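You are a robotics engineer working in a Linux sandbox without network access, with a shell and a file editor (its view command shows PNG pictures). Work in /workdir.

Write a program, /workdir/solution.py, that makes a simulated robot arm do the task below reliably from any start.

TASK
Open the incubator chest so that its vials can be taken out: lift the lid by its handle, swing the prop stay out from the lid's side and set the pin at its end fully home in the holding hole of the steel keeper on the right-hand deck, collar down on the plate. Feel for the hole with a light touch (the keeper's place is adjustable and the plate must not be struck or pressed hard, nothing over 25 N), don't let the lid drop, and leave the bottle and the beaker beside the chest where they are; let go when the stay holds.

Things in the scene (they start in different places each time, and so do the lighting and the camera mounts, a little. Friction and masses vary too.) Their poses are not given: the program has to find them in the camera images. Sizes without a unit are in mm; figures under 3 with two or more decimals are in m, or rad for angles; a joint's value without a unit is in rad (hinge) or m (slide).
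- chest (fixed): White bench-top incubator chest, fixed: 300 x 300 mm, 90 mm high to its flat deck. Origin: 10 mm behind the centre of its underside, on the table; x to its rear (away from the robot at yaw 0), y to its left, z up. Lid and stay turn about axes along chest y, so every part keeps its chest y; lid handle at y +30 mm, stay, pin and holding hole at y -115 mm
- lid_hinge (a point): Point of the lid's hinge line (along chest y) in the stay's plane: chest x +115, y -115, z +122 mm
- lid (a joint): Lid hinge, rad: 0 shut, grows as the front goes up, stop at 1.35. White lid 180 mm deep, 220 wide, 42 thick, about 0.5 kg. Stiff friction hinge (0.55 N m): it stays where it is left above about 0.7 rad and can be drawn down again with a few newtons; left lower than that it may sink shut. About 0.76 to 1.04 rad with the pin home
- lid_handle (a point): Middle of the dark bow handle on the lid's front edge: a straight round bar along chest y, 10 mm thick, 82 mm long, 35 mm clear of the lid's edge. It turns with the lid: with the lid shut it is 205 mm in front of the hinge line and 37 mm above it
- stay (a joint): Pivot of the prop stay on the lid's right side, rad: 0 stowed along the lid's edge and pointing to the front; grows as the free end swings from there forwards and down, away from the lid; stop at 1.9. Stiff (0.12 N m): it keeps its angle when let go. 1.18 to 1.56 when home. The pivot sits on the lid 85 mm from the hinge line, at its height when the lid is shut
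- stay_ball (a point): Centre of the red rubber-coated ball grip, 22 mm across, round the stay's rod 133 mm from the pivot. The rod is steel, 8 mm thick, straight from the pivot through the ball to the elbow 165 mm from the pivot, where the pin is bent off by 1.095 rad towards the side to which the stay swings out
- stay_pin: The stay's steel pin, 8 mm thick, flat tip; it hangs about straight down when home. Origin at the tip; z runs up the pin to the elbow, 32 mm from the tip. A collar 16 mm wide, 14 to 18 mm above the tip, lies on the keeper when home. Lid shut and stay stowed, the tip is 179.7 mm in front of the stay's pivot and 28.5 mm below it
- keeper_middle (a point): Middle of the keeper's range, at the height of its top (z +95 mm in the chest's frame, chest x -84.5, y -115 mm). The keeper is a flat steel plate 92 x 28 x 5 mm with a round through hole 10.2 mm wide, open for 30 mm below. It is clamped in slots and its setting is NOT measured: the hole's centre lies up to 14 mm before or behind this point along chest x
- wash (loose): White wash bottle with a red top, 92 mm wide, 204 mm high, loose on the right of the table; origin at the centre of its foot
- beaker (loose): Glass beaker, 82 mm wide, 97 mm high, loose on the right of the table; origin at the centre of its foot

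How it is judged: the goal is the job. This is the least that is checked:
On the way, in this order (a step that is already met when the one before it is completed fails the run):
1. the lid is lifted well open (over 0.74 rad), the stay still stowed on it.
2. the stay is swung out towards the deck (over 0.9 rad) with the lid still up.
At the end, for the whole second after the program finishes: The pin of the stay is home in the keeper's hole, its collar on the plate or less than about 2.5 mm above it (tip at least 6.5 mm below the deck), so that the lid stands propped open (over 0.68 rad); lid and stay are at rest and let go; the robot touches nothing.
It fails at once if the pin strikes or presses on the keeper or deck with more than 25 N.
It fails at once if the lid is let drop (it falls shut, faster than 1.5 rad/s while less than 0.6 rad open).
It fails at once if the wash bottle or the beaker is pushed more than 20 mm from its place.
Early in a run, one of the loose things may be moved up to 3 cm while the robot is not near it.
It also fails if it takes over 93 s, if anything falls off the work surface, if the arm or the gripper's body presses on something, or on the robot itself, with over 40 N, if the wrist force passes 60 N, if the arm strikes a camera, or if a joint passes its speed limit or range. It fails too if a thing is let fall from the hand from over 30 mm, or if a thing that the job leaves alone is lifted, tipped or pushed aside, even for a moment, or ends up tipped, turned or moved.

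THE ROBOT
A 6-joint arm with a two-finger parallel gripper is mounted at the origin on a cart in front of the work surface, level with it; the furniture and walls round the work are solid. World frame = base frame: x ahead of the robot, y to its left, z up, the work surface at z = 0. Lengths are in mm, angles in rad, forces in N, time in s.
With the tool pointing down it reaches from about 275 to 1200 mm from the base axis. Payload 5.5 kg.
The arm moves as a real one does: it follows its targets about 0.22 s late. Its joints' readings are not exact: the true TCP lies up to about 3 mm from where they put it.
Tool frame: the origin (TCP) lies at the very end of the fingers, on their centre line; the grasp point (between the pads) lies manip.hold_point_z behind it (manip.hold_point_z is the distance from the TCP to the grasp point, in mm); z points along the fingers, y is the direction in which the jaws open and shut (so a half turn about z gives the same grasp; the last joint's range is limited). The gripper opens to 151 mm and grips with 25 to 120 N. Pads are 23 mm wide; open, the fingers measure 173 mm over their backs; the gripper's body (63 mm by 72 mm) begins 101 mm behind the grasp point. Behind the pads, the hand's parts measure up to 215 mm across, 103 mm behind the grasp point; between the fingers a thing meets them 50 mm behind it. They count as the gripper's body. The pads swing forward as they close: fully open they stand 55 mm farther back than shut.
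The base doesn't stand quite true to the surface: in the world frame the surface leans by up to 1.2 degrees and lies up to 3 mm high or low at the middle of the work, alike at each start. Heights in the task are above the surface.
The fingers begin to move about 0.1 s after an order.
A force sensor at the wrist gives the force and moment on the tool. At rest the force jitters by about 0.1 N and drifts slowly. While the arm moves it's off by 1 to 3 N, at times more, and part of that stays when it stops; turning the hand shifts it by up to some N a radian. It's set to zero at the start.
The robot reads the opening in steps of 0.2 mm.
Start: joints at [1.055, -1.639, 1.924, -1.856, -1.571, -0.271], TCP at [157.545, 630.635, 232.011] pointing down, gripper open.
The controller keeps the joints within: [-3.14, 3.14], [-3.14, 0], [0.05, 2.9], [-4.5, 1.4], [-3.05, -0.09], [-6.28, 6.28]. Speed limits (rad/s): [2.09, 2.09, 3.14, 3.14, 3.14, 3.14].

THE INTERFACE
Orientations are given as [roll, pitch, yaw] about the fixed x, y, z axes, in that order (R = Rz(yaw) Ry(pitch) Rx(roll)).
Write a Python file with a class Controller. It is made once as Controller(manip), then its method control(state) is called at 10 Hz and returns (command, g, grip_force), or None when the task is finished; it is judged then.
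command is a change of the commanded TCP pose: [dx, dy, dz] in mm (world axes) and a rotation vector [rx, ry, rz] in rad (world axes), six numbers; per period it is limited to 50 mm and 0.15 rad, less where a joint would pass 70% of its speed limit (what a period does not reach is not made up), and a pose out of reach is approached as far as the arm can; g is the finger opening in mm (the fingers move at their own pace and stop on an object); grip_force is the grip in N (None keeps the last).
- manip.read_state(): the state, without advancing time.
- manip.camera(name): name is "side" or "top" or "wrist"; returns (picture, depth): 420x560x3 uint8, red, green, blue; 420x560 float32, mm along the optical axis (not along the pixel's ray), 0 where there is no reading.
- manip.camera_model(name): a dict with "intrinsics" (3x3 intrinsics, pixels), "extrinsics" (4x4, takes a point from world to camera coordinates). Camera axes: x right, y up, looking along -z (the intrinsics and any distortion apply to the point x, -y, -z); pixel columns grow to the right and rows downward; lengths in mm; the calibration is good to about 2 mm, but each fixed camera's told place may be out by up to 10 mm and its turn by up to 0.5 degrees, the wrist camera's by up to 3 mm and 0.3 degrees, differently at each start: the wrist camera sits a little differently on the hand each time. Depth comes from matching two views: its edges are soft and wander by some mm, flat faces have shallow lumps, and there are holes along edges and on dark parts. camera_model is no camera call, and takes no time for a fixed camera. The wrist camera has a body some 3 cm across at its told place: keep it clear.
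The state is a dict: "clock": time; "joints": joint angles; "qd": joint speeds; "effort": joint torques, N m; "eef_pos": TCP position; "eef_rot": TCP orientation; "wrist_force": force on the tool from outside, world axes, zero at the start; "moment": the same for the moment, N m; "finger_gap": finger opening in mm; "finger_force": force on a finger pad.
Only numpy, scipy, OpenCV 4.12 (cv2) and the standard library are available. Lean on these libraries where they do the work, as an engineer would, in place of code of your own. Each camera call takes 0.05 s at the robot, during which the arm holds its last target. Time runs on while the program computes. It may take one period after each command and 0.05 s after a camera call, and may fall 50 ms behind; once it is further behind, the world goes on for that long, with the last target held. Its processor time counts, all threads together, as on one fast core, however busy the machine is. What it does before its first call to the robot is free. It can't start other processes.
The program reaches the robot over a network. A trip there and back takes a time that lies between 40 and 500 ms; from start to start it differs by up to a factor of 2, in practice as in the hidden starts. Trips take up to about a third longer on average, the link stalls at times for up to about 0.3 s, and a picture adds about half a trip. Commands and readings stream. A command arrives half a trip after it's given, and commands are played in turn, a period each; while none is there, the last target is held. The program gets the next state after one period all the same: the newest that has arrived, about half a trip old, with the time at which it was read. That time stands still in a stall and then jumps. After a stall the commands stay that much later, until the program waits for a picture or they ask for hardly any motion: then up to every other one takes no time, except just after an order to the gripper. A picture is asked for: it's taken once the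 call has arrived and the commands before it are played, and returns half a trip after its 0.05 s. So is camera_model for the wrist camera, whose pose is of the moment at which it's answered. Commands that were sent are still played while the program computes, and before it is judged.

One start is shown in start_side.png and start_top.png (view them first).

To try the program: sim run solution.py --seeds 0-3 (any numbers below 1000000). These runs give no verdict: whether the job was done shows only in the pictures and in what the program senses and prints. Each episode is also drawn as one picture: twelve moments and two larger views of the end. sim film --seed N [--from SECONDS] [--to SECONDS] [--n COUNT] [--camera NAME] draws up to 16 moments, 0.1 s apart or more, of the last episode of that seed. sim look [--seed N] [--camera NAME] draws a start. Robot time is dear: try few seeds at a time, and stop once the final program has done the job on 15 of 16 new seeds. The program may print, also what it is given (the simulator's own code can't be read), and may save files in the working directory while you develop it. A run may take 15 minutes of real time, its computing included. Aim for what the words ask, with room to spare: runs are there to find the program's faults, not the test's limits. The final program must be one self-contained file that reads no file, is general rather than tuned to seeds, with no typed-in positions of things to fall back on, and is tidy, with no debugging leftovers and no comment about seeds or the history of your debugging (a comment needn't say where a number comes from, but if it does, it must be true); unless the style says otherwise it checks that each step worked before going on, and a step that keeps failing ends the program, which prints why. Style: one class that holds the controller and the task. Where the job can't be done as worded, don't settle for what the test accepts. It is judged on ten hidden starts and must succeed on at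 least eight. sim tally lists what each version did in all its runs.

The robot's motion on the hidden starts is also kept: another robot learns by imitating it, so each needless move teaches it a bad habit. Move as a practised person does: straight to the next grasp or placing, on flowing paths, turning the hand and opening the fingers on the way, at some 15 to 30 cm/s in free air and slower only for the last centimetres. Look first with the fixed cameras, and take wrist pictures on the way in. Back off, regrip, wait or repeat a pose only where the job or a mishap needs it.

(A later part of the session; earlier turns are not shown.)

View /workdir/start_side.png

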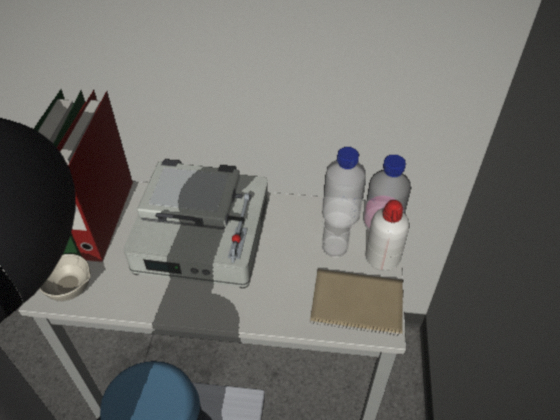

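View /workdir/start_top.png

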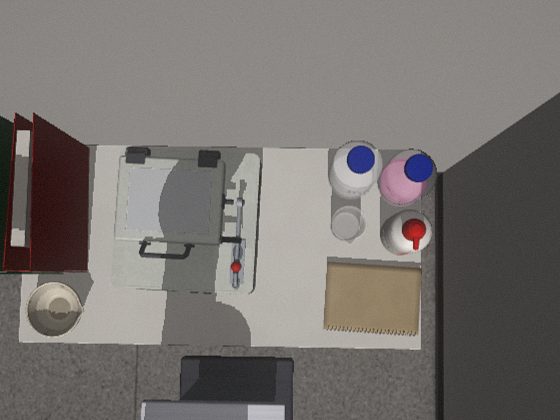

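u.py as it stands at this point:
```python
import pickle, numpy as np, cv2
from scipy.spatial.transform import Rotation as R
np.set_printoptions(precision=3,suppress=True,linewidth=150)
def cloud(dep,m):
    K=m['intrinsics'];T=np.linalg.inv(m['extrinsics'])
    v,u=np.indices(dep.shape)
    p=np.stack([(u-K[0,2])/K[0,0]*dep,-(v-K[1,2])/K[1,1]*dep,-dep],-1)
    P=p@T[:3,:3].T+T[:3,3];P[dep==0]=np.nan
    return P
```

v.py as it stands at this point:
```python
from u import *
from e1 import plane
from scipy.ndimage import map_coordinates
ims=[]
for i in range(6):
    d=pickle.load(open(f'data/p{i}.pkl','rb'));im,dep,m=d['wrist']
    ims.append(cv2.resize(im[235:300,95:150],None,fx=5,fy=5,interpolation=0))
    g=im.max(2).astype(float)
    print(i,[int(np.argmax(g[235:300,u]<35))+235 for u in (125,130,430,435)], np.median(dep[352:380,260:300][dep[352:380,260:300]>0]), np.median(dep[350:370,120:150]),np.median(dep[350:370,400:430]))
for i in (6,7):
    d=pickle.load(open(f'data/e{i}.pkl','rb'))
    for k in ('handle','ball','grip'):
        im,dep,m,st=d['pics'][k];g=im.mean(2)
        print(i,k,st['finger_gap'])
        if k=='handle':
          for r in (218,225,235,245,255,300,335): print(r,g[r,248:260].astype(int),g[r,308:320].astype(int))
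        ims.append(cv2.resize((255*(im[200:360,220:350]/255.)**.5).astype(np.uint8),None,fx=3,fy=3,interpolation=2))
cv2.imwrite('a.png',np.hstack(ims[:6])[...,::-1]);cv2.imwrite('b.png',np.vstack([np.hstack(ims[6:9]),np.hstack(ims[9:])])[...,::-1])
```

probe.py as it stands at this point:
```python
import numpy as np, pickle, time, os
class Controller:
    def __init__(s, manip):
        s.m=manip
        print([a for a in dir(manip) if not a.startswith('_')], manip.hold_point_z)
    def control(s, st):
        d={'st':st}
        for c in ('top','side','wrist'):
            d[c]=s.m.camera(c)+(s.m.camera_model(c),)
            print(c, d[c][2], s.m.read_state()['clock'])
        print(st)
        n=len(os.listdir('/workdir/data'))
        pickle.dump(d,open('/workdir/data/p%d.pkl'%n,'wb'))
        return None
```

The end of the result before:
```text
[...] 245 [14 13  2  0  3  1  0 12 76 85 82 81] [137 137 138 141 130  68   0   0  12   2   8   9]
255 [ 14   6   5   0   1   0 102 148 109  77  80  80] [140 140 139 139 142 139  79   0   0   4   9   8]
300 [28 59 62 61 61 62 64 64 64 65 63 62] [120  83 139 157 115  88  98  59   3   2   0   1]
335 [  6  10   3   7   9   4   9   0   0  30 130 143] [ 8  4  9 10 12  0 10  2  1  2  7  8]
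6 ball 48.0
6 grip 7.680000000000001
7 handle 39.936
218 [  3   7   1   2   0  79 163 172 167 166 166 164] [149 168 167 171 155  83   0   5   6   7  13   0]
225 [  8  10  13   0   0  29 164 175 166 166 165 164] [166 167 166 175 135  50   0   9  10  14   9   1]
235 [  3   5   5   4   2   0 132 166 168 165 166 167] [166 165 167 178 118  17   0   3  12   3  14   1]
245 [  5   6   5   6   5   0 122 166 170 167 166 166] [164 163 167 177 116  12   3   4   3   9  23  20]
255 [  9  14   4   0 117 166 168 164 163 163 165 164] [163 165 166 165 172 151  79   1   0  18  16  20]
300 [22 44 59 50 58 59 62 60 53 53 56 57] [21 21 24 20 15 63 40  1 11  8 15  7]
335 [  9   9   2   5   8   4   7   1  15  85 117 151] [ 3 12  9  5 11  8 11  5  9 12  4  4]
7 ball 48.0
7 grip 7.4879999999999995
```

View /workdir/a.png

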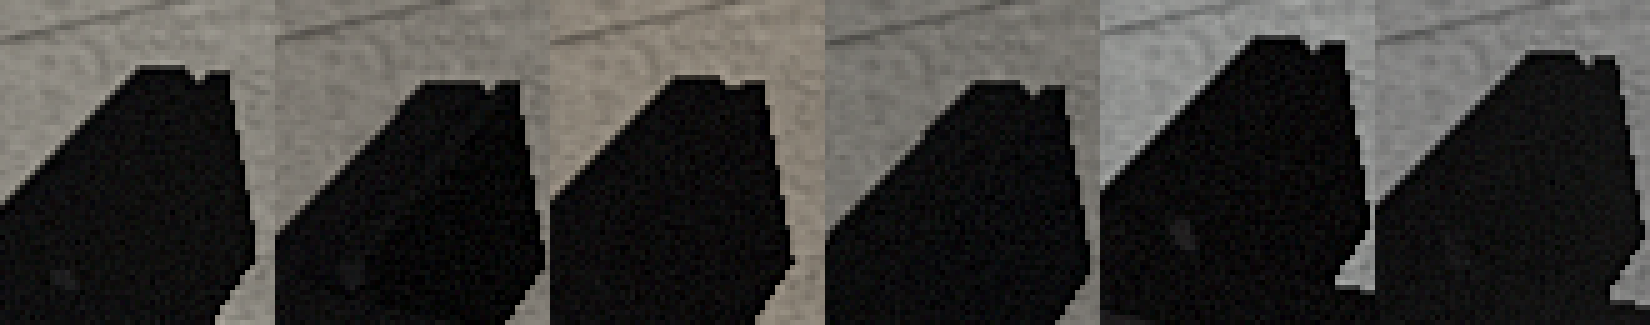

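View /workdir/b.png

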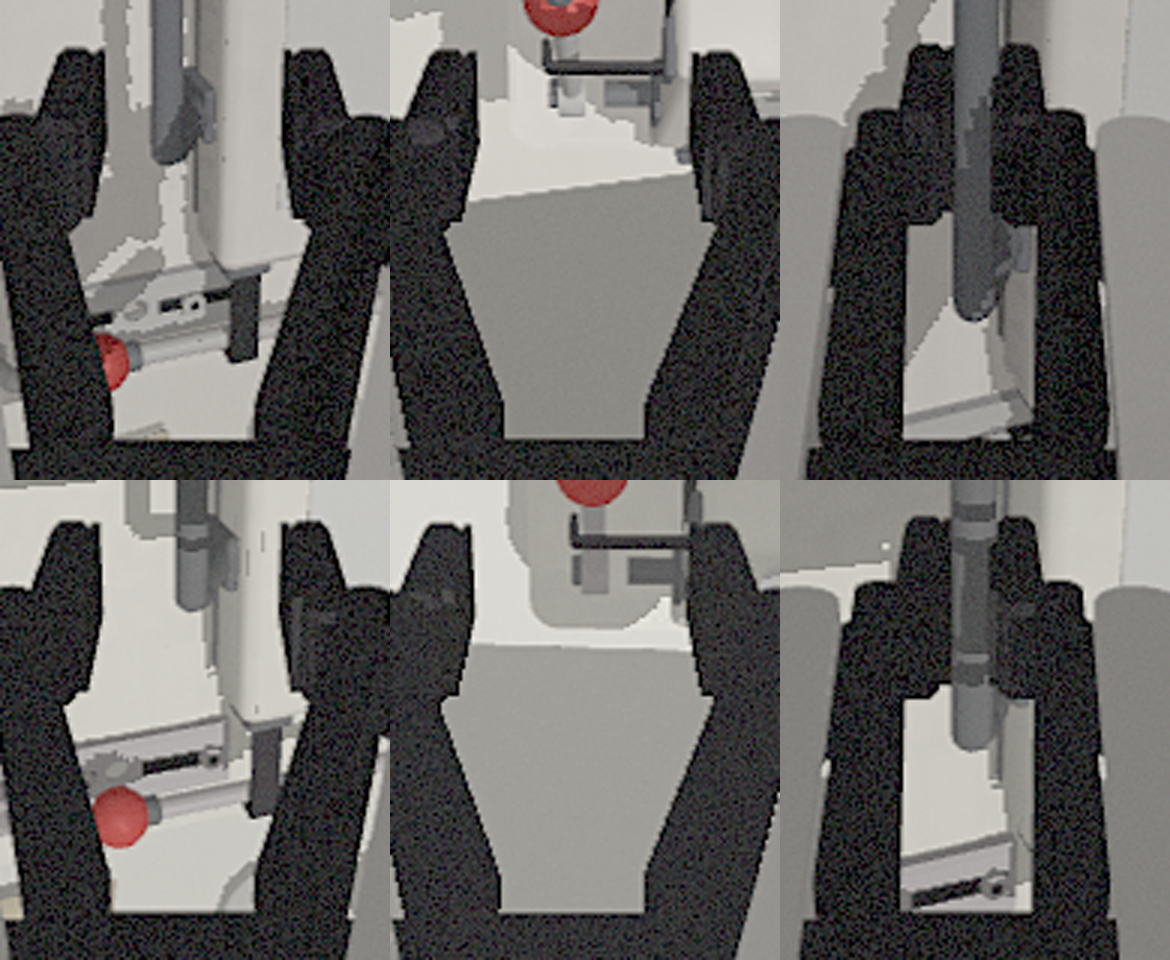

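```bash
cd /workdir; cat > solution.py <<'E'
"""Open the incubator chest and prop its lid with the stay.

The top camera finds the chest.  Three wrist pictures on the way in place the handle,
the stay's ball and the keeper's hole.  The lid is lifted by its handle, the stay is
swung out by its ball, and the pin is let down into the hole by feel.

Lengths are in mm, angles in rad, forces in N.  A "side" point is (x, z) in the chest's
frame: the lid and the stay move in that plane.  An elevation is the angle by which a
link pointing to the chest's front is raised.
"""
from types import SimpleNamespace

import cv2
import numpy as np
from scipy.interpolate import BPoly
from scipy.ndimage import gaussian_filter, gaussian_filter1d, map_coordinates
from scipy.optimize import least_squares
from scipy.spatial.transform import Rotation, Slerp

# The chest, in its own frame.  Points on a link are (along it, above it).
CHEST_SIZE = 300.0
ORIGIN_BEHIND_CENTRE = 10.0
DECK_Z = 90.0
HINGE = np.array([115.0, 122.0])
HANDLE = (205.0, 37.0)
HANDLE_Y = 30.0
BAR_WIDTH = 10.0
STAY_Y = -115.0
PIVOT = (85.0, 0.0)
BALL = (133.0, 0.0)
BALL_RADIUS = 11.0
TIP = (179.7, -28.5)
PIN_PLUMB = 1.095 - np.pi / 2       # elevation of the stay when its pin hangs straight down
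KEEPER_X = -84.5
KEEPER_RANGE = 14.0
PLATE_Z = 95.0
HOLE_RADIUS = 5.1
HOME_Z = PLATE_Z - 14.0             # height of the tip with the collar on the plate

# The hand.  A lean tips the wrist towards the chest's front.
JAWS_ACROSS_BAR = np.pi / 2         # hand's yaw on the handle
JAWS_ACROSS_STAY = np.pi            # hand's yaw on the ball, camera in front
HANDLE_LEANS = (0.30, 0.0)          # lid shut, lid open
BALL_LEANS = (-0.05, 0.28)          # stay stowed, stay out
HANDLE_GAP = 40.0
BALL_GAP = 46.0
GRIP = 25.0
GRIP_STIFFNESS = 40.0               # N/mm, give of the fingers that the joints do not show

# The motion.
PERIOD = 0.1
TRAVEL_SPEED = 220.0
APPROACH_SPEED = 90.0
TURN_SPEED = 0.8
LID_OPEN = 1.2
LID_LIMIT = 1.28
HOVER_Z = PLATE_Z + 26.0            # the hole is in sight under a tip at this height
TOUCH = 4.0
LEAD = 1.2                          # how far a feeling hand is sent ahead of its last reading
OVERLOAD = 40.0
TRIES = 3


class Controller:
    """Runs the task as a generator that yields one command per period."""

    def __init__(self, manip):
        self.manip = manip
        self.state = None
        self.position = self.rotation = self.gap = None     # as commanded
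        self.origin = self.axes = None                      # the chest's frame
        self.lens = self.camera_axes = self.camera_place = None   # wrist camera, on the hand
        self.ball_in_hand = None
        self.hole_x = None
        self.script = self.task()

    def control(self, state):
        self.state = state
        try:
            return next(self.script, None)
        except RuntimeError as why:
            print(f"Stopped at {state['clock']:.1f} s: {why}")
            return None

    # ------------------------------------------------------------------ the task

    def task(self):
        self.position, self.rotation = self.measured_pose()
        self.gap = self.state["finger_gap"]
        self.read_wrist_mount()
        yield from self.look("top", self.find_chest)
        yield from self.take_handle()
        yield from self.lift_lid()
        lid = yield from self.take_ball()
        yield from self.swing_stay(lid)
        yield from self.set_pin()
        yield from self.let_go()

    def take_handle(self):
        """Go to the handle, place it with a wrist picture and close on it."""
        self.gap = HANDLE_GAP
        lean = HANDLE_LEANS[0]
        bar = HINGE + self.link(0.0, HANDLE)
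        view, rotation = self.hand_at(bar, HANDLE_Y, lean, JAWS_ACROSS_BAR, back=70.0)
        above, _ = self.hand_at(bar, HANDLE_Y + 80.0, lean, JAWS_ACROSS_BAR, back=190.0)
        via = [above]
        for _ in range(TRIES):
            yield from self.glide(view, rotation, via)
            yield from self.look("wrist", self.find_handle)
            yield from self.glide(*self.hand_at(bar, HANDLE_Y, lean, JAWS_ACROSS_BAR),
                                  speed=APPROACH_SPEED)
            if (yield from self.close_on(BAR_WIDTH)):
                return
            yield from self.open_to(HANDLE_GAP)
            via = []
        raise RuntimeError("the fingers keep missing the handle")

    def lift_lid(self):
        """Carry the handle round the hinge, giving way across the arc, and let go."""
        give = np.zeros(2)      # outwards from the hinge, and along it
        for done in self.progress(2.8):
            held = self.held_point(np.array([0.0, 0.0, -self.manip.hold_point_z]))
            radius = np.linalg.norm(held[::2] - HINGE)
            give += 0.3 * ([radius - np.hypot(*HANDLE), held[1] - HANDLE_Y] - give)
            arm = self.link(done * LID_OPEN, HANDLE) * (1 + give[0] / np.hypot(*HANDLE))
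            lean = np.interp(done, [0, 1], HANDLE_LEANS)
            self.check_hold(BAR_WIDTH, "handle")
            yield self.command(*self.hand_at(HINGE + arm, HANDLE_Y + give[1], lean, JAWS_ACROSS_BAR))
        yield from self.pause(2)
        yield from self.open_to(HANDLE_GAP)

    def take_ball(self):
        """Cross over to the stay's ball and close on it.  Returns the lid's angle."""
        self.gap = BALL_GAP
        lean, lid = BALL_LEANS[0], LID_OPEN
        via = [self.position + self.rotation.apply([0.0, 0.0, -80.0])]
        for _ in range(TRIES):
            ball = self.stay_point(lid, lid, BALL)
            above, _ = self.hand_at(ball, STAY_Y, lean, JAWS_ACROSS_STAY, back=100.0)
            view = self.hand_at(ball, STAY_Y, lean, JAWS_ACROSS_STAY, back=70.0)
            yield from self.glide(*view, via + [above] if via else [])
            lid = yield from self.look("wrist", self.find_stowed_stay)
            ball = self.stay_point(lid, lid, BALL)
            yield from self.glide(*self.hand_at(ball, STAY_Y, lean, JAWS_ACROSS_STAY),
                                  speed=APPROACH_SPEED)
            if (yield from self.close_on(2 * BALL_RADIUS)):
                return lid
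            yield from self.open_to(BALL_GAP)
            via = []
        raise RuntimeError("the fingers keep missing the stay's ball")

    def swing_stay(self, lid):
        """Swing the stay out until the pin hangs over the hole.

        Stowed, the stay is in line with the lid.  The hand turns with it at first, so
        that the pivot gives and not the hinge; later the ball turns between the pads.
        """
        end_lid, end_elevation = self.linkage([self.hole_x, HOVER_Z], TIP)
        end_stay = end_lid - end_elevation
        end_lid = min(end_lid, LID_LIMIT)
        turn = BALL_LEANS[1] - BALL_LEANS[0]
        y = STAY_Y
        for done in self.progress(2.4):
            stay = done * end_stay
            angle = lid + (end_lid - lid) * done ** 2
            lean = BALL_LEANS[1] - turn * max(0.0, 1 - stay / (2 * turn)) ** 2
            y += 0.3 * (self.held_point(np.array([0.0, 0.0, -self.manip.hold_point_z]))[1] - y)
            self.check_hold(2 * BALL_RADIUS, "ball")
            ball = self.stay_point(angle, angle - stay, BALL)
            yield self.command(*self.hand_at(ball, y, lean, JAWS_ACROSS_STAY))

    def set_pin(self):
        """Let the pin down into the hole until its collar lies on the plate."""
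        yield from self.look("wrist", self.find_pin_and_hole)
        yield from self.move_pin(self.hole_x, PLATE_Z + 2.5, speed=40.0)
        yield from self.settle()
        for shift in (0.0, 1.4, -1.4, 2.8, -2.8, 4.2, -4.2, 5.6, -5.6):
            x = self.hole_x + shift
            if shift:
                yield from self.move_pin(x, self.commanded_tip()[1], speed=10.0)
            touched = yield from self.feel_down(x)
            if touched < HOME_Z + 2.0:
                return
            yield from self.move_pin(x, max(touched, PLATE_Z) + 1.0, speed=10.0)
            yield from self.settle()
        raise RuntimeError("the pin does not go into the hole")

    def feel_down(self, x):
        """Lower the pin at x until it meets something.  Returns the tip's height then.

        The hand is never sent far beyond the last place known to be free, so the
        force stays small however late the readings come.
        """
        free = self.force()[2]
        z = self.commanded_tip()[1]
        for _ in range(round(20.0 / PERIOD)):
            self.check_hold(2 * BALL_RADIUS, "ball")
            height = self.tip_at(*self.measured_pose())[1]
            if self.force()[2] - free > TOUCH:
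                return height
            if height < HOME_Z - 5.0:
                break
            floor = height - LEAD
            if height < PLATE_Z - 3.0:
                floor = min(floor, max(height - 2 * LEAD, HOME_Z + 1.0))
            z = min(z, max(floor, z - 0.8))
            yield self.command(self.hand_for_pin(x, z), self.rotation)
        raise RuntimeError("the pin meets neither the plate nor its seat")

    def let_go(self):
        """Open the fingers, draw back and see that the stay holds."""
        yield from self.open_to(BALL_GAP)
        back = self.position + self.rotation.apply([0.0, 0.0, -70.0])
        yield from self.glide(back, self.rotation, speed=APPROACH_SPEED)
        height = yield from self.look("wrist", self.find_tip_height)
        if height > HOME_Z + 2.5:
            raise RuntimeError(f"the collar stands {height - HOME_Z:.1f} mm above the plate")
        print("The lid stands propped open, the pin is home.")

    # ------------------------------------------------------------------ motion

    def command(self, position, rotation):
        """One period's command towards the given pose."""
        if np.linalg.norm(self.state["wrist_force"]) > OVERLOAD:
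            raise RuntimeError("the hand meets too much force")
        step = np.r_[position - self.position, (rotation * self.rotation.inv()).as_rotvec()]
        self.position, self.rotation = position, rotation
        return step, self.gap, GRIP

    @staticmethod
    def progress(duration):
        """The share of a move that is done at each period, starting and ending gently."""
        t = np.linspace(0.0, 1.0, max(round(duration / PERIOD), 2) + 1)[1:]
        return t * t * (3 - 2 * t)

    def glide(self, position, rotation, via=(), speed=TRAVEL_SPEED):
        """Move on a smooth curve drawn towards the points in via, turning on the way."""
        curve = BPoly(np.array([self.position, *via, position])[:, None], [0, 1])
        knots = np.linspace(0, 1, 100)
        length = np.r_[0, np.cumsum(np.linalg.norm(np.diff(curve(knots), axis=0), axis=1))]
        turn = Slerp([0, 1], Rotation.concatenate([self.rotation, rotation]))
        angle = (rotation * self.rotation.inv()).magnitude()
        for done in self.progress(max(length[-1] / speed, angle / TURN_SPEED, 0.3)):
            yield self.command(curve(np.interp(done * length[-1], length, knots)), turn(done))

    def move_pin(self, x, z, speed):
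        yield from self.glide(self.hand_for_pin(x, z), self.rotation, speed=speed)

    def pause(self, periods):
        for _ in range(periods):
            yield self.command(self.position, self.rotation)

    def settle(self):
        """Wait until the readings show the hand at rest at its target."""
        for _ in range(20):
            if (np.linalg.norm(self.state["eef_pos"] - self.position) < 1.5
                    and np.abs(self.state["qd"]).max() < 0.01):
                return
            yield from self.pause(1)

    def close_on(self, width):
        """Close the fingers.  Tells whether they hold a thing of that width."""
        yield from self.pause(2)
        self.gap = 0.0
        for _ in range(25):
            yield from self.pause(1)
            if self.state["finger_force"] > GRIP / 2 or self.state["finger_gap"] < 1.0:
                break
        return self.holds(width)

    def open_to(self, gap):
        """Open the fingers and give them time to come clear."""
        self.gap = gap
        yield from self.pause(2)

    def holds(self, width):
        return abs(self.state["finger_gap"] - width) < 5.0

    def check_hold(self, width, name):
        if not self.holds(width):
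            raise RuntimeError(f"the {name} has slipped from the fingers")

    # ------------------------------------------------------------------ geometry

    @staticmethod
    def link(elevation, point):
        """Side vector from a link's joint to a point on the link."""
        c, s = np.cos(elevation), np.sin(elevation)
        return np.array([[-c, s], [s, c]]) @ point

    @classmethod
    def stay_point(cls, lid, elevation, point):
        """Side position of a point on the stay."""
        return HINGE + cls.link(lid, PIVOT) + cls.link(elevation, point)

    @classmethod
    def linkage(cls, side, point):
        """The lid's angle and the stay's elevation that put a point of the stay at side."""
        x, z = side - HINGE
        reach = np.hypot(x, z)
        cosine = (PIVOT[0] ** 2 + reach ** 2 - np.dot(point, point)) / (2 * PIVOT[0] * reach)
        lid = np.arctan2(z, -x) + np.arccos(np.clip(cosine, -1, 1))
        x, z = side - HINGE - cls.link(lid, PIVOT)
        return lid, np.arctan2(z, -x) - np.arctan2(point[1], point[0])

    def to_world(self, points):
        return points @ self.axes.as_matrix().T + self.origin

    def to_chest(self, points):
        return (points - self.origin) @ self.axes.as_matrix()

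    def measured_pose(self):
        return np.array(self.state["eef_pos"]), Rotation.from_euler("xyz", self.state["eef_rot"])

    def force(self):
        """The force on the hand, in the chest's axes."""
        return self.axes.inv().apply(self.state["wrist_force"])

    def held_point(self, in_hand):
        """Where, in the chest's frame, the thing in the fingers draws a point of the hand."""
        position, rotation = self.measured_pose()
        return self.to_chest(position + rotation.apply(in_hand)) + self.force() / GRIP_STIFFNESS

    def hand_at(self, side, y, lean, yaw, back=0.0):
        """The pose that has the grasp point at a place on the chest, or back from it."""
        rotation = (self.axes * Rotation.from_euler("y", -lean)
                    * Rotation.from_euler("xyz", [np.pi, 0.0, yaw]))
        place = self.to_world(np.array([side[0], y, side[1]]))
        return place + rotation.apply([0.0, 0.0, self.manip.hold_point_z - back]), rotation

    def tip_of(self, ball):
        """Side position of the pin's tip for a ball at that place in the world."""
        return self.stay_point(*self.linkage(self.to_chest(ball)[::2], BALL), TIP)

    def tip_at(self, position, rotation):
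        return self.tip_of(position + rotation.apply(self.ball_in_hand))

    def commanded_tip(self):
        return self.tip_at(self.position, self.rotation)

    def hand_for_pin(self, x, z):
        """The TCP position for a tip at height z, the sunk part of the pin centred on x."""
        slant = self.linkage([x, z], TIP)[1] - PIN_PLUMB
        tip = [x - slant * max(PLATE_Z - z, 0.0) / 2, z]
        ball = self.stay_point(*self.linkage(tip, TIP), BALL)
        now = self.to_chest(self.position + self.rotation.apply(self.ball_in_hand))
        return self.position + self.axes.apply([ball[0] - now[0], 0.0, ball[1] - now[2]])

    # ------------------------------------------------------------------ pictures

    def read_wrist_mount(self):
        """Note where the wrist camera sits on the hand, which must be at rest."""
        model = self.manip.camera_model("wrist")
        pose = np.linalg.inv(model["extrinsics"])
        self.lens = model["intrinsics"]
        self.camera_axes = self.rotation.inv().as_matrix() @ pose[:3, :3]
        self.camera_place = self.rotation.inv().apply(pose[:3, 3] - self.position)

    def look(self, camera, find):
        """Take a picture and return what find makes of it; take another if that fails."""
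        if camera == "wrist":
            yield from self.pause(4)
        for attempt in range(TRIES):
            try:
                return find(self.take_picture(camera))
            except LookupError as why:
                if attempt == TRIES - 1:
                    raise RuntimeError(f"the {camera} camera does not find {why}") from why
            yield from self.pause(1)

    def take_picture(self, camera):
        colour, depth = self.manip.camera(camera)
        self.state = self.manip.read_state()
        if camera == "wrist":
            position, rotation = self.measured_pose()
            lens, axes = self.lens, rotation.as_matrix() @ self.camera_axes
            place = position + rotation.apply(self.camera_place)
        else:
            model = self.manip.camera_model(camera)
            pose = np.linalg.inv(model["extrinsics"])
            lens, axes, place = model["intrinsics"], pose[:3, :3], pose[:3, 3]
        axes = axes * [1, -1, -1]
        rows, columns = np.indices(depth.shape)
        rays = np.dstack([columns, rows, np.ones_like(rows)]) @ (axes @ np.linalg.inv(lens)).T
        return SimpleNamespace(colour=colour.astype(float), grey=colour.mean(axis=2),
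                               depth=np.where(depth > 0, depth, np.nan), rays=rays,
                               place=place, projection=lens @ axes.T)

    @staticmethod
    def cloud(picture):
        """The world point seen at each pixel; NaN where there is no depth."""
        return picture.place + picture.rays * picture.depth[..., None]

    @staticmethod
    def pixels(picture, points):
        """(row, column) of world points."""
        seen = (points - picture.place) @ picture.projection.T
        return seen[..., 1::-1] / seen[..., 2:]

    @classmethod
    def sample(cls, picture, layer, points):
        """A layer of the picture, read where the world points appear."""
        where = np.moveaxis(cls.pixels(picture, points), -1, 0)
        return map_coordinates(layer, where, order=1, mode="nearest")

    @staticmethod
    def grid(xs, ys, z):
        return np.stack(np.meshgrid(xs, ys, z, indexing="ij"), axis=-1)[:, :, 0]

    @staticmethod
    def inside(points, low, high):
        return ((points > low) & (points < high)).all(axis=-1)

    @staticmethod
    def fit_plane(points, name):
        """(slope in x, slope in y, height at the origin) of a roughly level face."""
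        if len(points) < 500:
            raise LookupError(name)
        points = points[::len(points) // 3000 + 1]
        terms = np.c_[points[:, :2], np.ones(len(points))]
        start = [0.0, 0.0, np.median(points[:, 2])]
        return least_squares(lambda plane: terms @ plane - points[:, 2], start,
                             jac=lambda _: terms, loss="cauchy", x_scale="jac").x

    @staticmethod
    def band_centre(places, profile, width, name):
        """The middle of a bright band of known width in a profile of brightness."""
        step = places[1] - places[0]
        slope = gaussian_filter1d(profile, 0.6 / step, order=1) / step
        rise = np.interp(places - width / 2, places, slope, left=0, right=0)
        fall = -np.interp(places + width / 2, places, slope, left=0, right=0)
        score = np.sqrt(np.maximum(rise, 0) * np.maximum(fall, 0))
        if score.max() < 0.05:
            raise LookupError(name)
        return places[score.argmax()]

    # ------------------------------------------------------------------ finding things

    def find_chest(self, picture):
        """Set the chest's frame from its square outline above the table."""
        points = self.cloud(picture)
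        table = self.fit_plane(points[np.abs(points[..., 2]) < 25], "the table")
        height = points[..., 2] - points[..., :2] @ table[:2] - table[2]
        raised = (height > DECK_Z - 20) & (height < 2 * DECK_Z)
        mask = cv2.morphologyEx(raised.astype(np.uint8), cv2.MORPH_CLOSE, np.ones((3, 3)))
        count, labels = cv2.connectedComponents(cv2.morphologyEx(mask, cv2.MORPH_OPEN, np.ones((7, 7))))
        for label in range(1, count):
            outline = points[(labels == label) & raised][:, :2].astype(np.float32)
            centre, size, angle = cv2.minAreaRect(outline)
            if np.abs(np.subtract(size, CHEST_SIZE)).max() < 25:
                self.axes = Rotation.from_euler("z", (angle + 45) % 90 - 45, degrees=True)
                self.origin = (np.r_[centre, table @ [*centre, 1]]
                               + self.axes.apply([ORIGIN_BEHIND_CENTRE, 0.0, 0.0]))
                return
        raise LookupError("the chest")

    def level_on_deck(self, picture):
        """Correct the height and the lean of the chest's frame from the front of its deck."""
        points = self.to_chest(self.cloud(picture))
        front = self.inside(points, [-145, -135, DECK_Z - 15], [-70, 135, DECK_Z + 15])
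        front &= np.abs(points[..., 1] - STAY_Y) > 22
        plane = self.fit_plane(points[front], "the deck")
        anchor = np.array([KEEPER_X, 0.0, DECK_Z])
        on_deck = self.to_world(np.array([KEEPER_X, 0.0, plane @ [KEEPER_X, 0.0, 1.0]]))
        self.axes = self.axes * Rotation.from_rotvec([plane[1], -plane[0], 0.0])
        self.origin = on_deck - self.axes.apply(anchor)

    def centre_camera_on_jaws(self, picture):
        """Correct the wrist camera's sideways place from the gap between the black pads."""
        position, rotation = self.measured_pose()
        gap = self.state["finger_gap"]
        ys = np.arange(-gap / 2 - 8, gap / 2 + 8, 0.1)
        tips = self.grid(np.linspace(-7, 5, 13), ys, -6.0) @ rotation.as_matrix().T + position
        profile = np.minimum(self.sample(picture, picture.grey, tips).mean(axis=0) / 60, 1.0)
        shift = np.array([0.0, self.band_centre(ys, profile, gap, "the fingers"), 0.0])
        self.camera_place = self.camera_place - shift
        picture.place = picture.place - rotation.apply(shift)

    def find_handle(self, picture):
        """Correct the chest's frame from the deck and the handle's bar."""
        self.centre_camera_on_jaws(picture)
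        self.level_on_deck(picture)
        x, z = HINGE + self.link(0.0, HANDLE)
        points = self.to_chest(self.cloud(picture))
        bar = points[self.inside(points, [x - 25, HANDLE_Y - 20, z - 5], [x + 25, HANDLE_Y + 20, z + 12])]
        if len(bar) < 30:
            raise LookupError("the handle")
        xs = np.median(bar[:, 0]) + np.arange(-10, 12, 0.1)
        ys = HANDLE_Y + np.arange(-20, 21)
        shade = -np.log(self.sample(picture, picture.grey, self.to_world(self.grid(xs, ys, z))) + 10)
        seen = self.band_centre(xs, shade.mean(axis=1), BAR_WIDTH, "the handle")
        self.origin = self.origin + self.axes.apply([seen - x, 0.0, 0.0])

    def find_ball(self, picture, expected):
        """World position of the red ball near a side position: bearing by outline, range by depth."""
        red, green, blue = np.moveaxis(picture.colour, -1, 0)
        redness = (red - np.maximum(green, blue)) / (red + 15)
        near = np.linalg.norm(self.to_chest(self.cloud(picture)) - [expected[0], STAY_Y, expected[1]],
                              axis=-1) < 50
        _, labels = cv2.connectedComponents((redness > 0.3).astype(np.uint8))
        votes = np.bincount(labels[near & (labels > 0)], minlength=1)
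        if votes.max() < 60:
            raise LookupError("the stay's ball")
        mask = (labels == votes.argmax()).astype(np.uint8)
        rays = picture.rays / np.linalg.norm(picture.rays, axis=-1, keepdims=True)
        outline = max(cv2.findContours(mask, cv2.RETR_EXTERNAL, cv2.CHAIN_APPROX_NONE)[0], key=len)[:, 0]
        hull = cv2.convexHull(outline)
        convex = [cv2.pointPolygonTest(hull, (int(u), int(v)), True) < 0.8 for u, v in outline]
        rim = rays[outline[convex, 1], outline[convex, 0]]
        face = self.cloud(picture)[cv2.erode(mask, np.ones((5, 5))) > 0] - picture.place
        face = face[np.isfinite(face[:, 0])]
        if len(face) < 15:
            raise LookupError("the stay's ball")

        def misfit(ball):
            centre, rim_radius = ball[:3], ball[3]
            return np.r_[np.linalg.norm(np.cross(rim, centre), axis=1) - rim_radius,
                         0.2 * (np.linalg.norm(face - centre, axis=1) - BALL_RADIUS)]

        middle = np.median(face, axis=0)
        start = np.r_[middle * (1 + BALL_RADIUS / np.linalg.norm(middle)), BALL_RADIUS]
        ball = least_squares(misfit, start, loss="soft_l1", f_scale=0.3).x
        if abs(ball[3] - BALL_RADIUS) > 2.0:
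            raise LookupError("the stay's ball")
        return picture.place + ball[:3]

    def find_hole(self, picture, x, reach):
        """(x, y) of the keeper's hole within reach of x: a pit in depth with a round dark rim."""
        step = 0.25
        xs = x + np.arange(-reach - 8, reach + 8, step)
        ys = STAY_Y + np.arange(-13, 13, step)
        plate = self.to_world(self.grid(xs, ys, PLATE_Z))
        sunk = ~(self.to_chest(self.cloud(picture))[..., 2] > PLATE_Z - 2.5)
        pit = gaussian_filter(self.sample(picture, sunk.astype(float), plate), 2.5 / step)
        shade = np.log(self.sample(picture, picture.grey, plate) + 10)
        slopes = [gaussian_filter(shade, 0.5 / step, order=order) / step for order in ((1, 0), (0, 1))]
        centres = np.argwhere(pit > 0.6 * pit.max())
        angles = np.linspace(0, 2 * np.pi, 48, endpoint=False)
        outward = np.array([np.cos(angles), np.sin(angles)])
        ring = centres.T[:, :, None] + outward[:, None] * HOLE_RADIUS / step
        edge = sum(map_coordinates(slope, ring, order=1) * out for slope, out in zip(slopes, outward))
        score = np.sqrt(np.maximum(edge, 0)).mean(axis=1)
        if pit.max() < 0.3 or score.max() < 0.2:
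            raise LookupError("the keeper's hole")
        i, j = centres[score.argmax()]
        return np.array([xs[i], ys[j]])

    def find_stowed_stay(self, picture):
        """Correct the chest's frame from the ball and the hole.  Returns the lid's angle."""
        self.level_on_deck(picture)
        ball = self.find_ball(picture, self.stay_point(LID_OPEN, LID_OPEN, BALL))
        x, y, z = self.to_chest(ball)
        self.origin = self.origin + self.axes.apply([0.0, y - STAY_Y, 0.0])
        lid = np.arctan2(z - HINGE[1], HINGE[0] - x)
        if lid < 0.9:
            raise RuntimeError("the lid has not stayed up")
        hole = self.find_hole(picture, KEEPER_X, KEEPER_RANGE + 4)
        self.axes = self.axes * Rotation.from_euler("z", np.arctan2(STAY_Y - hole[1], x - hole[0]))
        self.origin = ball - self.axes.apply([x, STAY_Y, z])
        self.hole_x = hole[0]
        return lid

    def find_pin_and_hole(self, picture):
        """Place the held ball in the hand, and the hole, in one close picture."""
        self.level_on_deck(picture)
        position, rotation = self.measured_pose()
        ball = self.find_ball(picture, self.to_chest(position)[::2])
        self.ball_in_hand = rotation.inv().apply(ball - position)
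        self.hole_x = self.find_hole(picture, self.hole_x, 5.0)[0]

    def find_tip_height(self, picture):
        self.level_on_deck(picture)
        home = self.stay_point(*self.linkage([self.hole_x, HOME_Z], TIP), BALL)
        return self.tip_of(self.find_ball(picture, home))[1]
E
cat > off.py <<'E'
from u import *
import sys,time,importlib
import solution as S
class M:
    hold_point_z=18.
    def camera(s,n): return s.p[0],s.p[1]
    def camera_model(s,n): return s.p[2]
    def read_state(s): return s.p[3]
for i in (6,7):
    d=pickle.load(open(f'data/e{i}.pkl','rb'));m=M();c=S.Controller(m)
    p0=pickle.load(open('data/p0.pkl','rb'));m.p=p0['wrist']+(p0['st'],);c.state=p0['st'];c.position,c.rotation=c.measured_pose();c.read_wrist_mount()
    S.LID_OPEN=1.1
    for k,cam,f in (('top','top',c.find_chest),('handle','wrist',c.find_handle),('ball','wrist',c.find_stowed_stay)):
        m.p=d['pics'][k];t=time.process_time();pic=c.take_picture(cam);r=f(pic)
        print(i,k,r,c.origin,c.axes.as_euler('xyz',degrees=True),c.camera_place,c.hole_x,round(time.process_time()-t,3))
        if k=='handle':
            st=d['pics']['grip'][3];print('  grasp point at grip',c.to_chest(st['eef_pos']+R.from_euler('xyz',st['eef_rot']).apply([0,0,-18])),c.axes.inv().apply(st['wrist_force']))
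        if k in('handle','ball'):
            st=d['pics']['lifted'][3];g=c.to_chest(st['eef_pos']+R.from_euler('xyz',st['eef_rot']).apply([0,0,-18]));print('  lifted',g,np.hypot(g[0]-115,g[2]-122),np.arctan2(g[2]-122,115-g[0])-.1786)
        if k=='ball':
            b=c.to_chest(c.find_ball(pic,c.stay_point(1.1,1.1,S.BALL)));print('  ball',b,np.hypot(b[0]-115,b[2]-122))
E
OMP_NUM_THREADS=1 python3 off.py
```

```text
6 top None [552.218   4.092   5.889] [ 0.     0.    -8.377] [  94.234    1.817 -224.477] None 0.036
6 handle None [545.435   6.221   1.124] [ 0.71   0.378 -8.375] [  94.234    1.785 -224.477] None 0.037
  grasp point at grip [-91.346  32.045 160.144] [19.072  1.327 -3.717]
  lifted [ 50.951  33.598 323.719] 211.64316438406877 1.084748063667595
6 ball 1.072854895490958 [545.      2.556   1.113] [ 0.542  0.514 -8.531] [  94.234    1.785 -224.477] -79.75 0.054
  lifted [ 49.985  36.483 323.909] 212.1181655394877 1.08068014100822
  ball [  11.353 -115.     312.657] 217.00846990075112
7 top None [534.867 -12.553   1.887] [0.    0.    1.653] [  94.234    1.817 -224.477] None 0.025
7 handle None [534.768 -11.523   3.43 ] [0.655 0.505 1.656] [  94.234    2.585 -224.477] None 0.031
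  grasp point at grip [-91.673  32.218 160.025] [29.249  0.856 -5.79 ]
  lifted [ 50.464  34.14  323.502] 211.5841263270197 1.0822447224168459
7 ball 1.0607698460895076 [535.451  -5.543   2.982] [0.321 0.494 1.239] [  94.234    2.585 -224.477] -94.0 0.059
  lifted [ 49.489  26.684 324.155] 212.5049926610938 1.0788126178645219
  ball [   9.014 -115.     311.465] 217.09457723047197
```

```bash
cd /workdir; sed -i 's/^GRIP_STIFFNESS = 40.0 /GRIP_STIFFNESS = 25.0 /' solution.py
cat > wrap.txt <<'E'


import pickle as _pk, os as _os, traceback as _tb
_Base = Controller
class Controller(_Base):
    def __init__(s, m):
        super().__init__(m); s.log=[]; s.pics=[]; s.notes=[]
    def stack(s):
        g=s.script; o=[]
        while g is not None and hasattr(g,'gi_code'): o.append(g.gi_code.co_name); g=g.gi_yieldfrom
        return '/'.join(o[1:])
    def take_picture(s, cam):
        p=super().take_picture(cam)
        s.pics.append(dict(cam=cam,pic=dict(colour=p.colour.astype(np.uint8),depth=p.depth,place=p.place.copy(),projection=p.projection),state=dict(s.state),origin=s.origin,axes=s.axes,hole_x=s.hole_x,cmd=s.position,camera_place=s.camera_place))
        return p
    def control(s, st):
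        try: r=super().control(st)
        except Exception: _tb.print_exc(); r=None
        e=dict(s.state,tag=s.stack(),cmd=s.position,cmdR=s.rotation.as_quat(),g=s.gap,origin=s.origin,axes=s.axes,hole_x=s.hole_x,bih=s.ball_in_hand)
        if s.axes is not None: e['f']=s.force()
        if s.ball_in_hand is not None: e['tip']=s.tip_at(*s.measured_pose()); e['ctip']=s.commanded_tip()
        s.log.append(e)
        if r is None:
            n=len(_os.listdir('/workdir/data'))
            _pk.dump(dict(log=s.log,pics=s.pics),open('/workdir/data/r%d.pkl'%n,'wb')); print('saved r%d'%n)
        return r
E
cat > show.py <<'E'
from u import *
import sys
d=pickle.load(open(f'data/r{sys.argv[1]}.pkl','rb'))
keys=sys.argv[2].split(',') if len(sys.argv)>2 else ['']
for l in d['log']:
    if any(k in l['tag'] for k in keys): print(l['tag'][:28].ljust(28),round(l['clock'],2),(l['eef_pos']-l['cmd']).round(1),'F',l.get('f',np.zeros(3)).round(1),round(l['finger_gap'],1),*( [l['tip'].round(2),l['ctip'].round(2)] if 'tip' in l else []))
print([ (round(p['state']['clock'],2),p['hole_x'],np.linalg.norm(p['cmd']-p['state']['eef_pos']).round(2)) for p in d['pics']],l['hole_x'],l['bih'])
cv2.imwrite('a.png',np.hstack([cv2.resize(p['pic']['colour'][40:300,200:370],None,fx=3,fy=3,interpolation=2) for p in d['pics'][1:]])[...,::-1])
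E
cat solution.py wrap.txt > dev.py; sim run dev.py --seeds 4-5
```

```text
seed 4: ran (8.01 s)
  peaks (forces smoothed over 0.04 s; joint_speed as a share of its limit): {'wrist_N': 49.94, 'joint_speed': 0.37}
  printed:
    Stopped at 6.6 s: the hand meets too much force
    saved r8
seed 5: ran (7.71 s)
  peaks (forces smoothed over 0.04 s; joint_speed as a share of its limit): {'wrist_N': 40.79, 'joint_speed': 0.36}
  printed:
    Stopped at 6.4 s: the hand meets too much force
    saved r9
seed 4 drawn, picture: /workdir/pics/film_10_4.png
seed 5 drawn, picture: /workdir/pics/film_10_5.png
2 run
```

```bash
cd /workdir; python3 show.py 8 lift,close,look; python3 show.py 9 lift,close
```

```text
take_handle/look/pause       3.17 [-4.2 12.9 12.4] F [ 0.8 -0.6  0.4] 39.9
take_handle/look/pause       3.27 [-2.2  6.6  6.6] F [ 0.7 -0.2 -0.5] 39.9
take_handle/look/pause       3.37 [-1.   3.1  3. ] F [ 0.6  0.2 -0.1] 39.9
take_handle/look/pause       3.47 [-0.5  1.3  1.3] F [ 0.4 -0.1 -0.4] 39.9
take_handle/close_on/pause   4.5 [-15.1   2.4  30.8] F [-0.   0.1  0. ] 39.9
take_handle/close_on/pause   4.6 [-10.5   1.7  21.5] F [ 0.1  0.1 -0.6] 39.9
take_handle/close_on/pause   4.7 [-6.3  1.  12.8] F [ 0.6 -0.1 -0.4] 39.9
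take_handle/close_on/pause   4.8 [-3.2  0.5  6.4] F [ 0.6 -0.3  0. ] 39.9
take_handle/close_on/pause   4.9 [-1.5  0.2  2.8] F [ 0.5  0.2 -0.5] 39.9
take_handle/close_on/pause   5.0 [-0.7  0.1  1.2] F [ 0.2  0.2 -0.3] 27.1
take_handle/close_on/pause   5.1 [-0.3  0.   0.5] F [ 0.1  0.3 -0.3] 10.9
lift_lid                     5.2 [ 0.  -0.  -0.4] F [-17.2   0.3  16.9] 8.4
lift_lid                     5.3 [-0.2  0.  -3.1] F [-20.2   0.2  19.4] 8.4
lift_lid                     5.4 [-0.8  0.2 -7.4] F [-20.4   0.2  19.3] 8.4
lift_lid                     5.5 [ -2.2   0.4 -12.9] F [-11.4  -0.1   8.9] 8.4
lift_lid                     5.6 [ -4.3   0.8 -19.2] F [ 4.4 -0.6 -7. ] 8.3
lift_lid                     5.7 [ -6.4   1.2 -24.8] F [ 5.5 -0.6 -6.9] 8.3
lift_lid                     5.8 [ -8.8   1.6 -29.8] F [ 5.3 -0.2 -7.2] 8.3
lift_lid                     5.9 [-11.6   2.  -34.3] F [ 2.7 -0.4 -7.6] 8.3
lift_lid                     6.0 [-14.7   2.5 -38.3] F [-0.5 -0.3 -7.4] 8.3
lift_lid                     6.1 [-18.1   3.1 -41.5] F [-6.2  0.5 -4.9] 8.3
lift_lid                     6.2 [-21.8   3.6 -43.8] F [-11.8   0.9  -3.1] 8.3
lift_lid                     6.3 [-25.5   4.2 -45.3] F [-19.5  -0.    0.1] 8.3
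lift_lid                     6.4 [-29.3   4.7 -45.9] F [-25.8   0.1   4.3] 8.3
lift_lid                     6.5 [-32.8   5.3 -45.6] F [-33.9   0.7   9.8] 8.3
[(0.17, None, np.float64(0.02)), (3.7, None, np.float64(0.25))] None None
take_handle/close_on/pause   4.27 [-6.8  0.8 19. ] F [ 0.1  0.3 -0.3] 39.9
take_handle/close_on/pause   4.37 [-3.7  0.4 10.1] F [ 1.  -0.1 -0.3] 39.9
take_handle/close_on/pause   4.47 [-1.8  0.2  4.6] F [-0.2  0.5 -0.4] 39.9
take_handle/close_on/pause   4.57 [-0.8  0.1  2. ] F [ 0.  -0.1 -0.2] 39.9
take_handle/close_on/pause   4.67 [-0.4  0.   0.8] F [ 0.2 -0.  -0.3] 32.3
take_handle/close_on/pause   4.77 [-0.2  0.   0.3] F [-0.2 -0.2 -0.1] 16.3
lift_lid                     4.87 [ 0.  -0.  -0.5] F [-10.2   0.1  10.3] 8.3
lift_lid                     4.97 [-0.3  0.1 -3.2] F [-11.5   0.   11.7] 8.3
lift_lid                     5.07 [-1.1  0.2 -7.4] F [-6.9 -0.   6.1] 8.3
lift_lid                     5.17 [ -2.7   0.4 -12.7] F [ 5.5 -0.4 -7.3] 8.3
lift_lid                     5.27 [ -4.2   0.6 -17.7] F [ 5.5  0.1 -7.5] 8.3
lift_lid                     5.36 [ -6.1   0.9 -22.7] F [ 4.9  0.8 -8. ] 8.3
lift_lid                     5.47 [ -8.1   1.1 -26.6] F [ 2.9  1.2 -8.4] 8.3
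lift_lid                     5.57 [-10.6   1.4 -30.4] F [ 0.5  1.1 -7.9] 8.1
lift_lid                     5.67 [-13.3   1.7 -33.6] F [-3.7  1.5 -6.9] 8.1
lift_lid                     5.76 [-16.5   2.1 -36.8] F [-8.3  2.6 -5.1] 8.1
lift_lid                     5.87 [-19.4   2.4 -37.9] F [-14.2   2.7  -2. ] 8.1
lift_lid                     5.97 [-22.6   2.7 -38.9] F [-20.3   3.3   0.7] 8.1
lift_lid                     6.07 [-25.8   3.  -39.1] F [-25.7   4.3   5.6] 8.1
lift_lid                     6.17 [-28.8   3.3 -38.5] F [-31.    5.7   9.6] 8.1
lift_lid                     6.27 [-31.4   3.5 -37.1] F [-34.9   7.4  14.3] 8.1
[(0.14, None, np.float64(0.01)), (3.57, None, np.float64(0.23))] None None
```

```bash
cd /workdir; cat > v.py <<'E'
from u import *
import sys
d=pickle.load(open(f'data/r{sys.argv[1]}.pkl','rb'))
for l in d['log']:
    if 'lift' in l['tag'] or l['tag']=='':
        A=l['axes'];o=[]
        for p,r in((l['cmd'],R.from_quat(l['cmdR'])),(l['eef_pos'],R.from_euler('xyz',l['eef_rot']))):
            g=A.inv().apply(p+r.apply([0,0,-18])-l['origin'])-[115,30,122]
            a=np.arctan2(g[2],-g[0]);o+=[np.hypot(g[0],g[2]),g[1],a-.1786]
        f=l['f'];print(np.array(o),'Fr,Ft,Fy',np.array([f@[-np.cos(a),0,np.sin(a)],f@[np.sin(a),0,np.cos(a)],f[1]]).round(1))
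E
python3 v.py 8
```

```text
[208.609   0.      0.004 208.502  -0.012   0.003] Fr,Ft,Fy [20.  13.5  0.3]
[208.846   0.003   0.017 208.465  -0.      0.003] Fr,Ft,Fy [23.4 15.5  0.2]
[209.012   0.002   0.038 208.454  -0.007   0.003] Fr,Ft,Fy [23.6 15.3  0.2]
[209.045   0.003   0.066 208.612   0.01    0.003] Fr,Ft,Fy [12.8  6.7 -0.1]
[208.921  -0.008   0.101 208.854  -0.011   0.006] Fr,Ft,Fy [-5.6 -6.1 -0.6]
[208.839  -0.015   0.142 208.919  -0.007   0.018] Fr,Ft,Fy [-6.8 -5.7 -0.6]
[208.802  -0.015   0.187 208.982  -0.006   0.037] Fr,Ft,Fy [-6.7 -5.9 -0.2]
[208.815  -0.012   0.238 209.023   0.011   0.062] Fr,Ft,Fy [-4.5 -6.7 -0.4]
[208.866  -0.003   0.292 209.047   0.028   0.093] Fr,Ft,Fy [-1.5 -7.3 -0.3]
[208.982   0.02    0.35  209.075   0.053   0.13 ] Fr,Ft,Fy [ 4.4 -6.6  0.5]
[209.14    0.047   0.41  209.105   0.074   0.172] Fr,Ft,Fy [10.  -7.   0.9]
[209.36    0.065   0.472 209.152   0.109   0.219] Fr,Ft,Fy [18.  -7.4 -0. ]
[209.624   0.086   0.536 209.236   0.133   0.271] Fr,Ft,Fy [25.1 -7.4  0.1]
[209.954   0.115   0.6   209.344   0.156   0.326] Fr,Ft,Fy [34.4 -7.8  0.7]
[209.954   0.115   0.6   209.502   0.179   0.386] Fr,Ft,Fy [41.9 -7.9  0.5]
```

```bash
cd /workdir; python3 - <<'E'
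s=open('solution.py').read()
a=s.index('    def lift_lid');b=s.index('    def take_ball')
s=s[:a]+'''    def lift_lid(self):
        """Carry the handle round the hinge, giving way across the arc, and let go.

        The lid turns further than the hand does, so the round bar rolls along the pads
        towards their tips.
        """
        radius = np.hypot(*HANDLE)
        roll = BAR_WIDTH / 2 * (LID_OPEN - HANDLE_LEANS[0] + HANDLE_LEANS[1])
        give = np.zeros(2)      # outwards from the hinge, and along it
        for done in self.progress(LID_OPEN * radius / LINK_SPEED):
            x, _, z = self.held_point(0.0)
            reached = (np.arctan2(z - HINGE[1], HINGE[0] - x) - np.arctan2(*HANDLE[::-1])) / LID_OPEN
            held = self.held_point(reached * roll)
            give += 0.3 * ([np.linalg.norm(held[::2] - HINGE) - radius, held[1] - HANDLE_Y] - give)
            bar = HINGE + self.link(done * LID_OPEN, HANDLE) * (1 + give[0] / radius)
            lean = np.interp(done, [0, 1], HANDLE_LEANS)
            self.check_hold(BAR_WIDTH, "handle")
            yield self.command(*self.hand_at(bar, HANDLE_Y + give[1], lean, JAWS_ACROSS_BAR, done * roll))
        yield from self.pause(1)
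        yield from self.open_to(HANDLE_GAP)

'''+s[b:]
s=s.replace('''self.held_point(np.array([0.0, 0.0, -self.manip.hold_point_z]))[1]''','self.held_point(0.0)[1]')
a=s.index('    def held_point');b=s.index('    def hand_at')
s=s[:a]+'''    def held_point(self, ahead):
        """Where on the chest the held thing is, if it sits that far ahead of the grasp point."""
        position, rotation = self.measured_pose()
        place = position + rotation.apply([0.0, 0.0, ahead - self.manip.hold_point_z])
        return self.to_chest(place) + self.force() / GRIP_STIFFNESS

'''+s[b:]
a=s.index('    def progress');b=s.index('    def glide')
s=s[:a]+'''    def progress(cruise):
        """The share done at each period of a move that would take cruise seconds at full speed."""
        ramp = min(RAMP, np.sqrt(RAMP * cruise) + PERIOD)
        count = round((cruise + ramp) / PERIOD)
        t = (np.arange(count) + 0.5) * PERIOD
        speed = np.sin(np.pi / 2 * np.minimum(np.minimum(t, t[::-1]) / ramp, 1.0)) ** 2
        return np.cumsum(speed) / speed.sum()

'''+s[b:]
s=s.replace('angle / TURN_SPEED, 0.3)','angle / TURN_SPEED, PERIOD)').replace('self.progress(2.4)','self.progress(end_stay * BALL[0] / LINK_SPEED)')
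s=s.replace('TRAVEL_SPEED = 220.0\nAPPROACH_SPEED = 90.0\nTURN_SPEED = 0.8','RAMP = 0.7                          # s, to reach full speed\nTRAVEL_SPEED = 280.0\nAPPROACH_SPEED = 150.0\nLINK_SPEED = 100.0                  # while the lid or the stay is carried\nTURN_SPEED = 1.1')
s=s.replace('LEAD = 1.2 ','LEAD = 0.5 ')
open('solution.py','w').write(s)
E
cat solution.py wrap.txt > dev.py; sim run dev.py --seeds 4-5
```

```text
seed 4: ran (39.61 s, 0.17 s of it while the program computed)
  peaks (forces smoothed over 0.04 s; joint_speed as a share of its limit): {'wrist_N': 17.06, 'joint_speed': 0.42}
  printed:
    Stopped at 38.2 s: the pin meets neither the plate nor its seat
    saved r11
seed 5: ran (38.97 s, 0.13 s of it while the program computed)
  peaks (forces smoothed over 0.04 s; joint_speed as a share of its limit): {'wrist_N': 11.93, 'joint_speed': 0.42}
  printed:
    Stopped at 37.6 s: the pin meets neither the plate nor its seat
    saved r10
seed 4 drawn, picture: /workdir/pics/film_12_4.png
seed 5 drawn, picture: /workdir/pics/film_12_5.png
2 run
```

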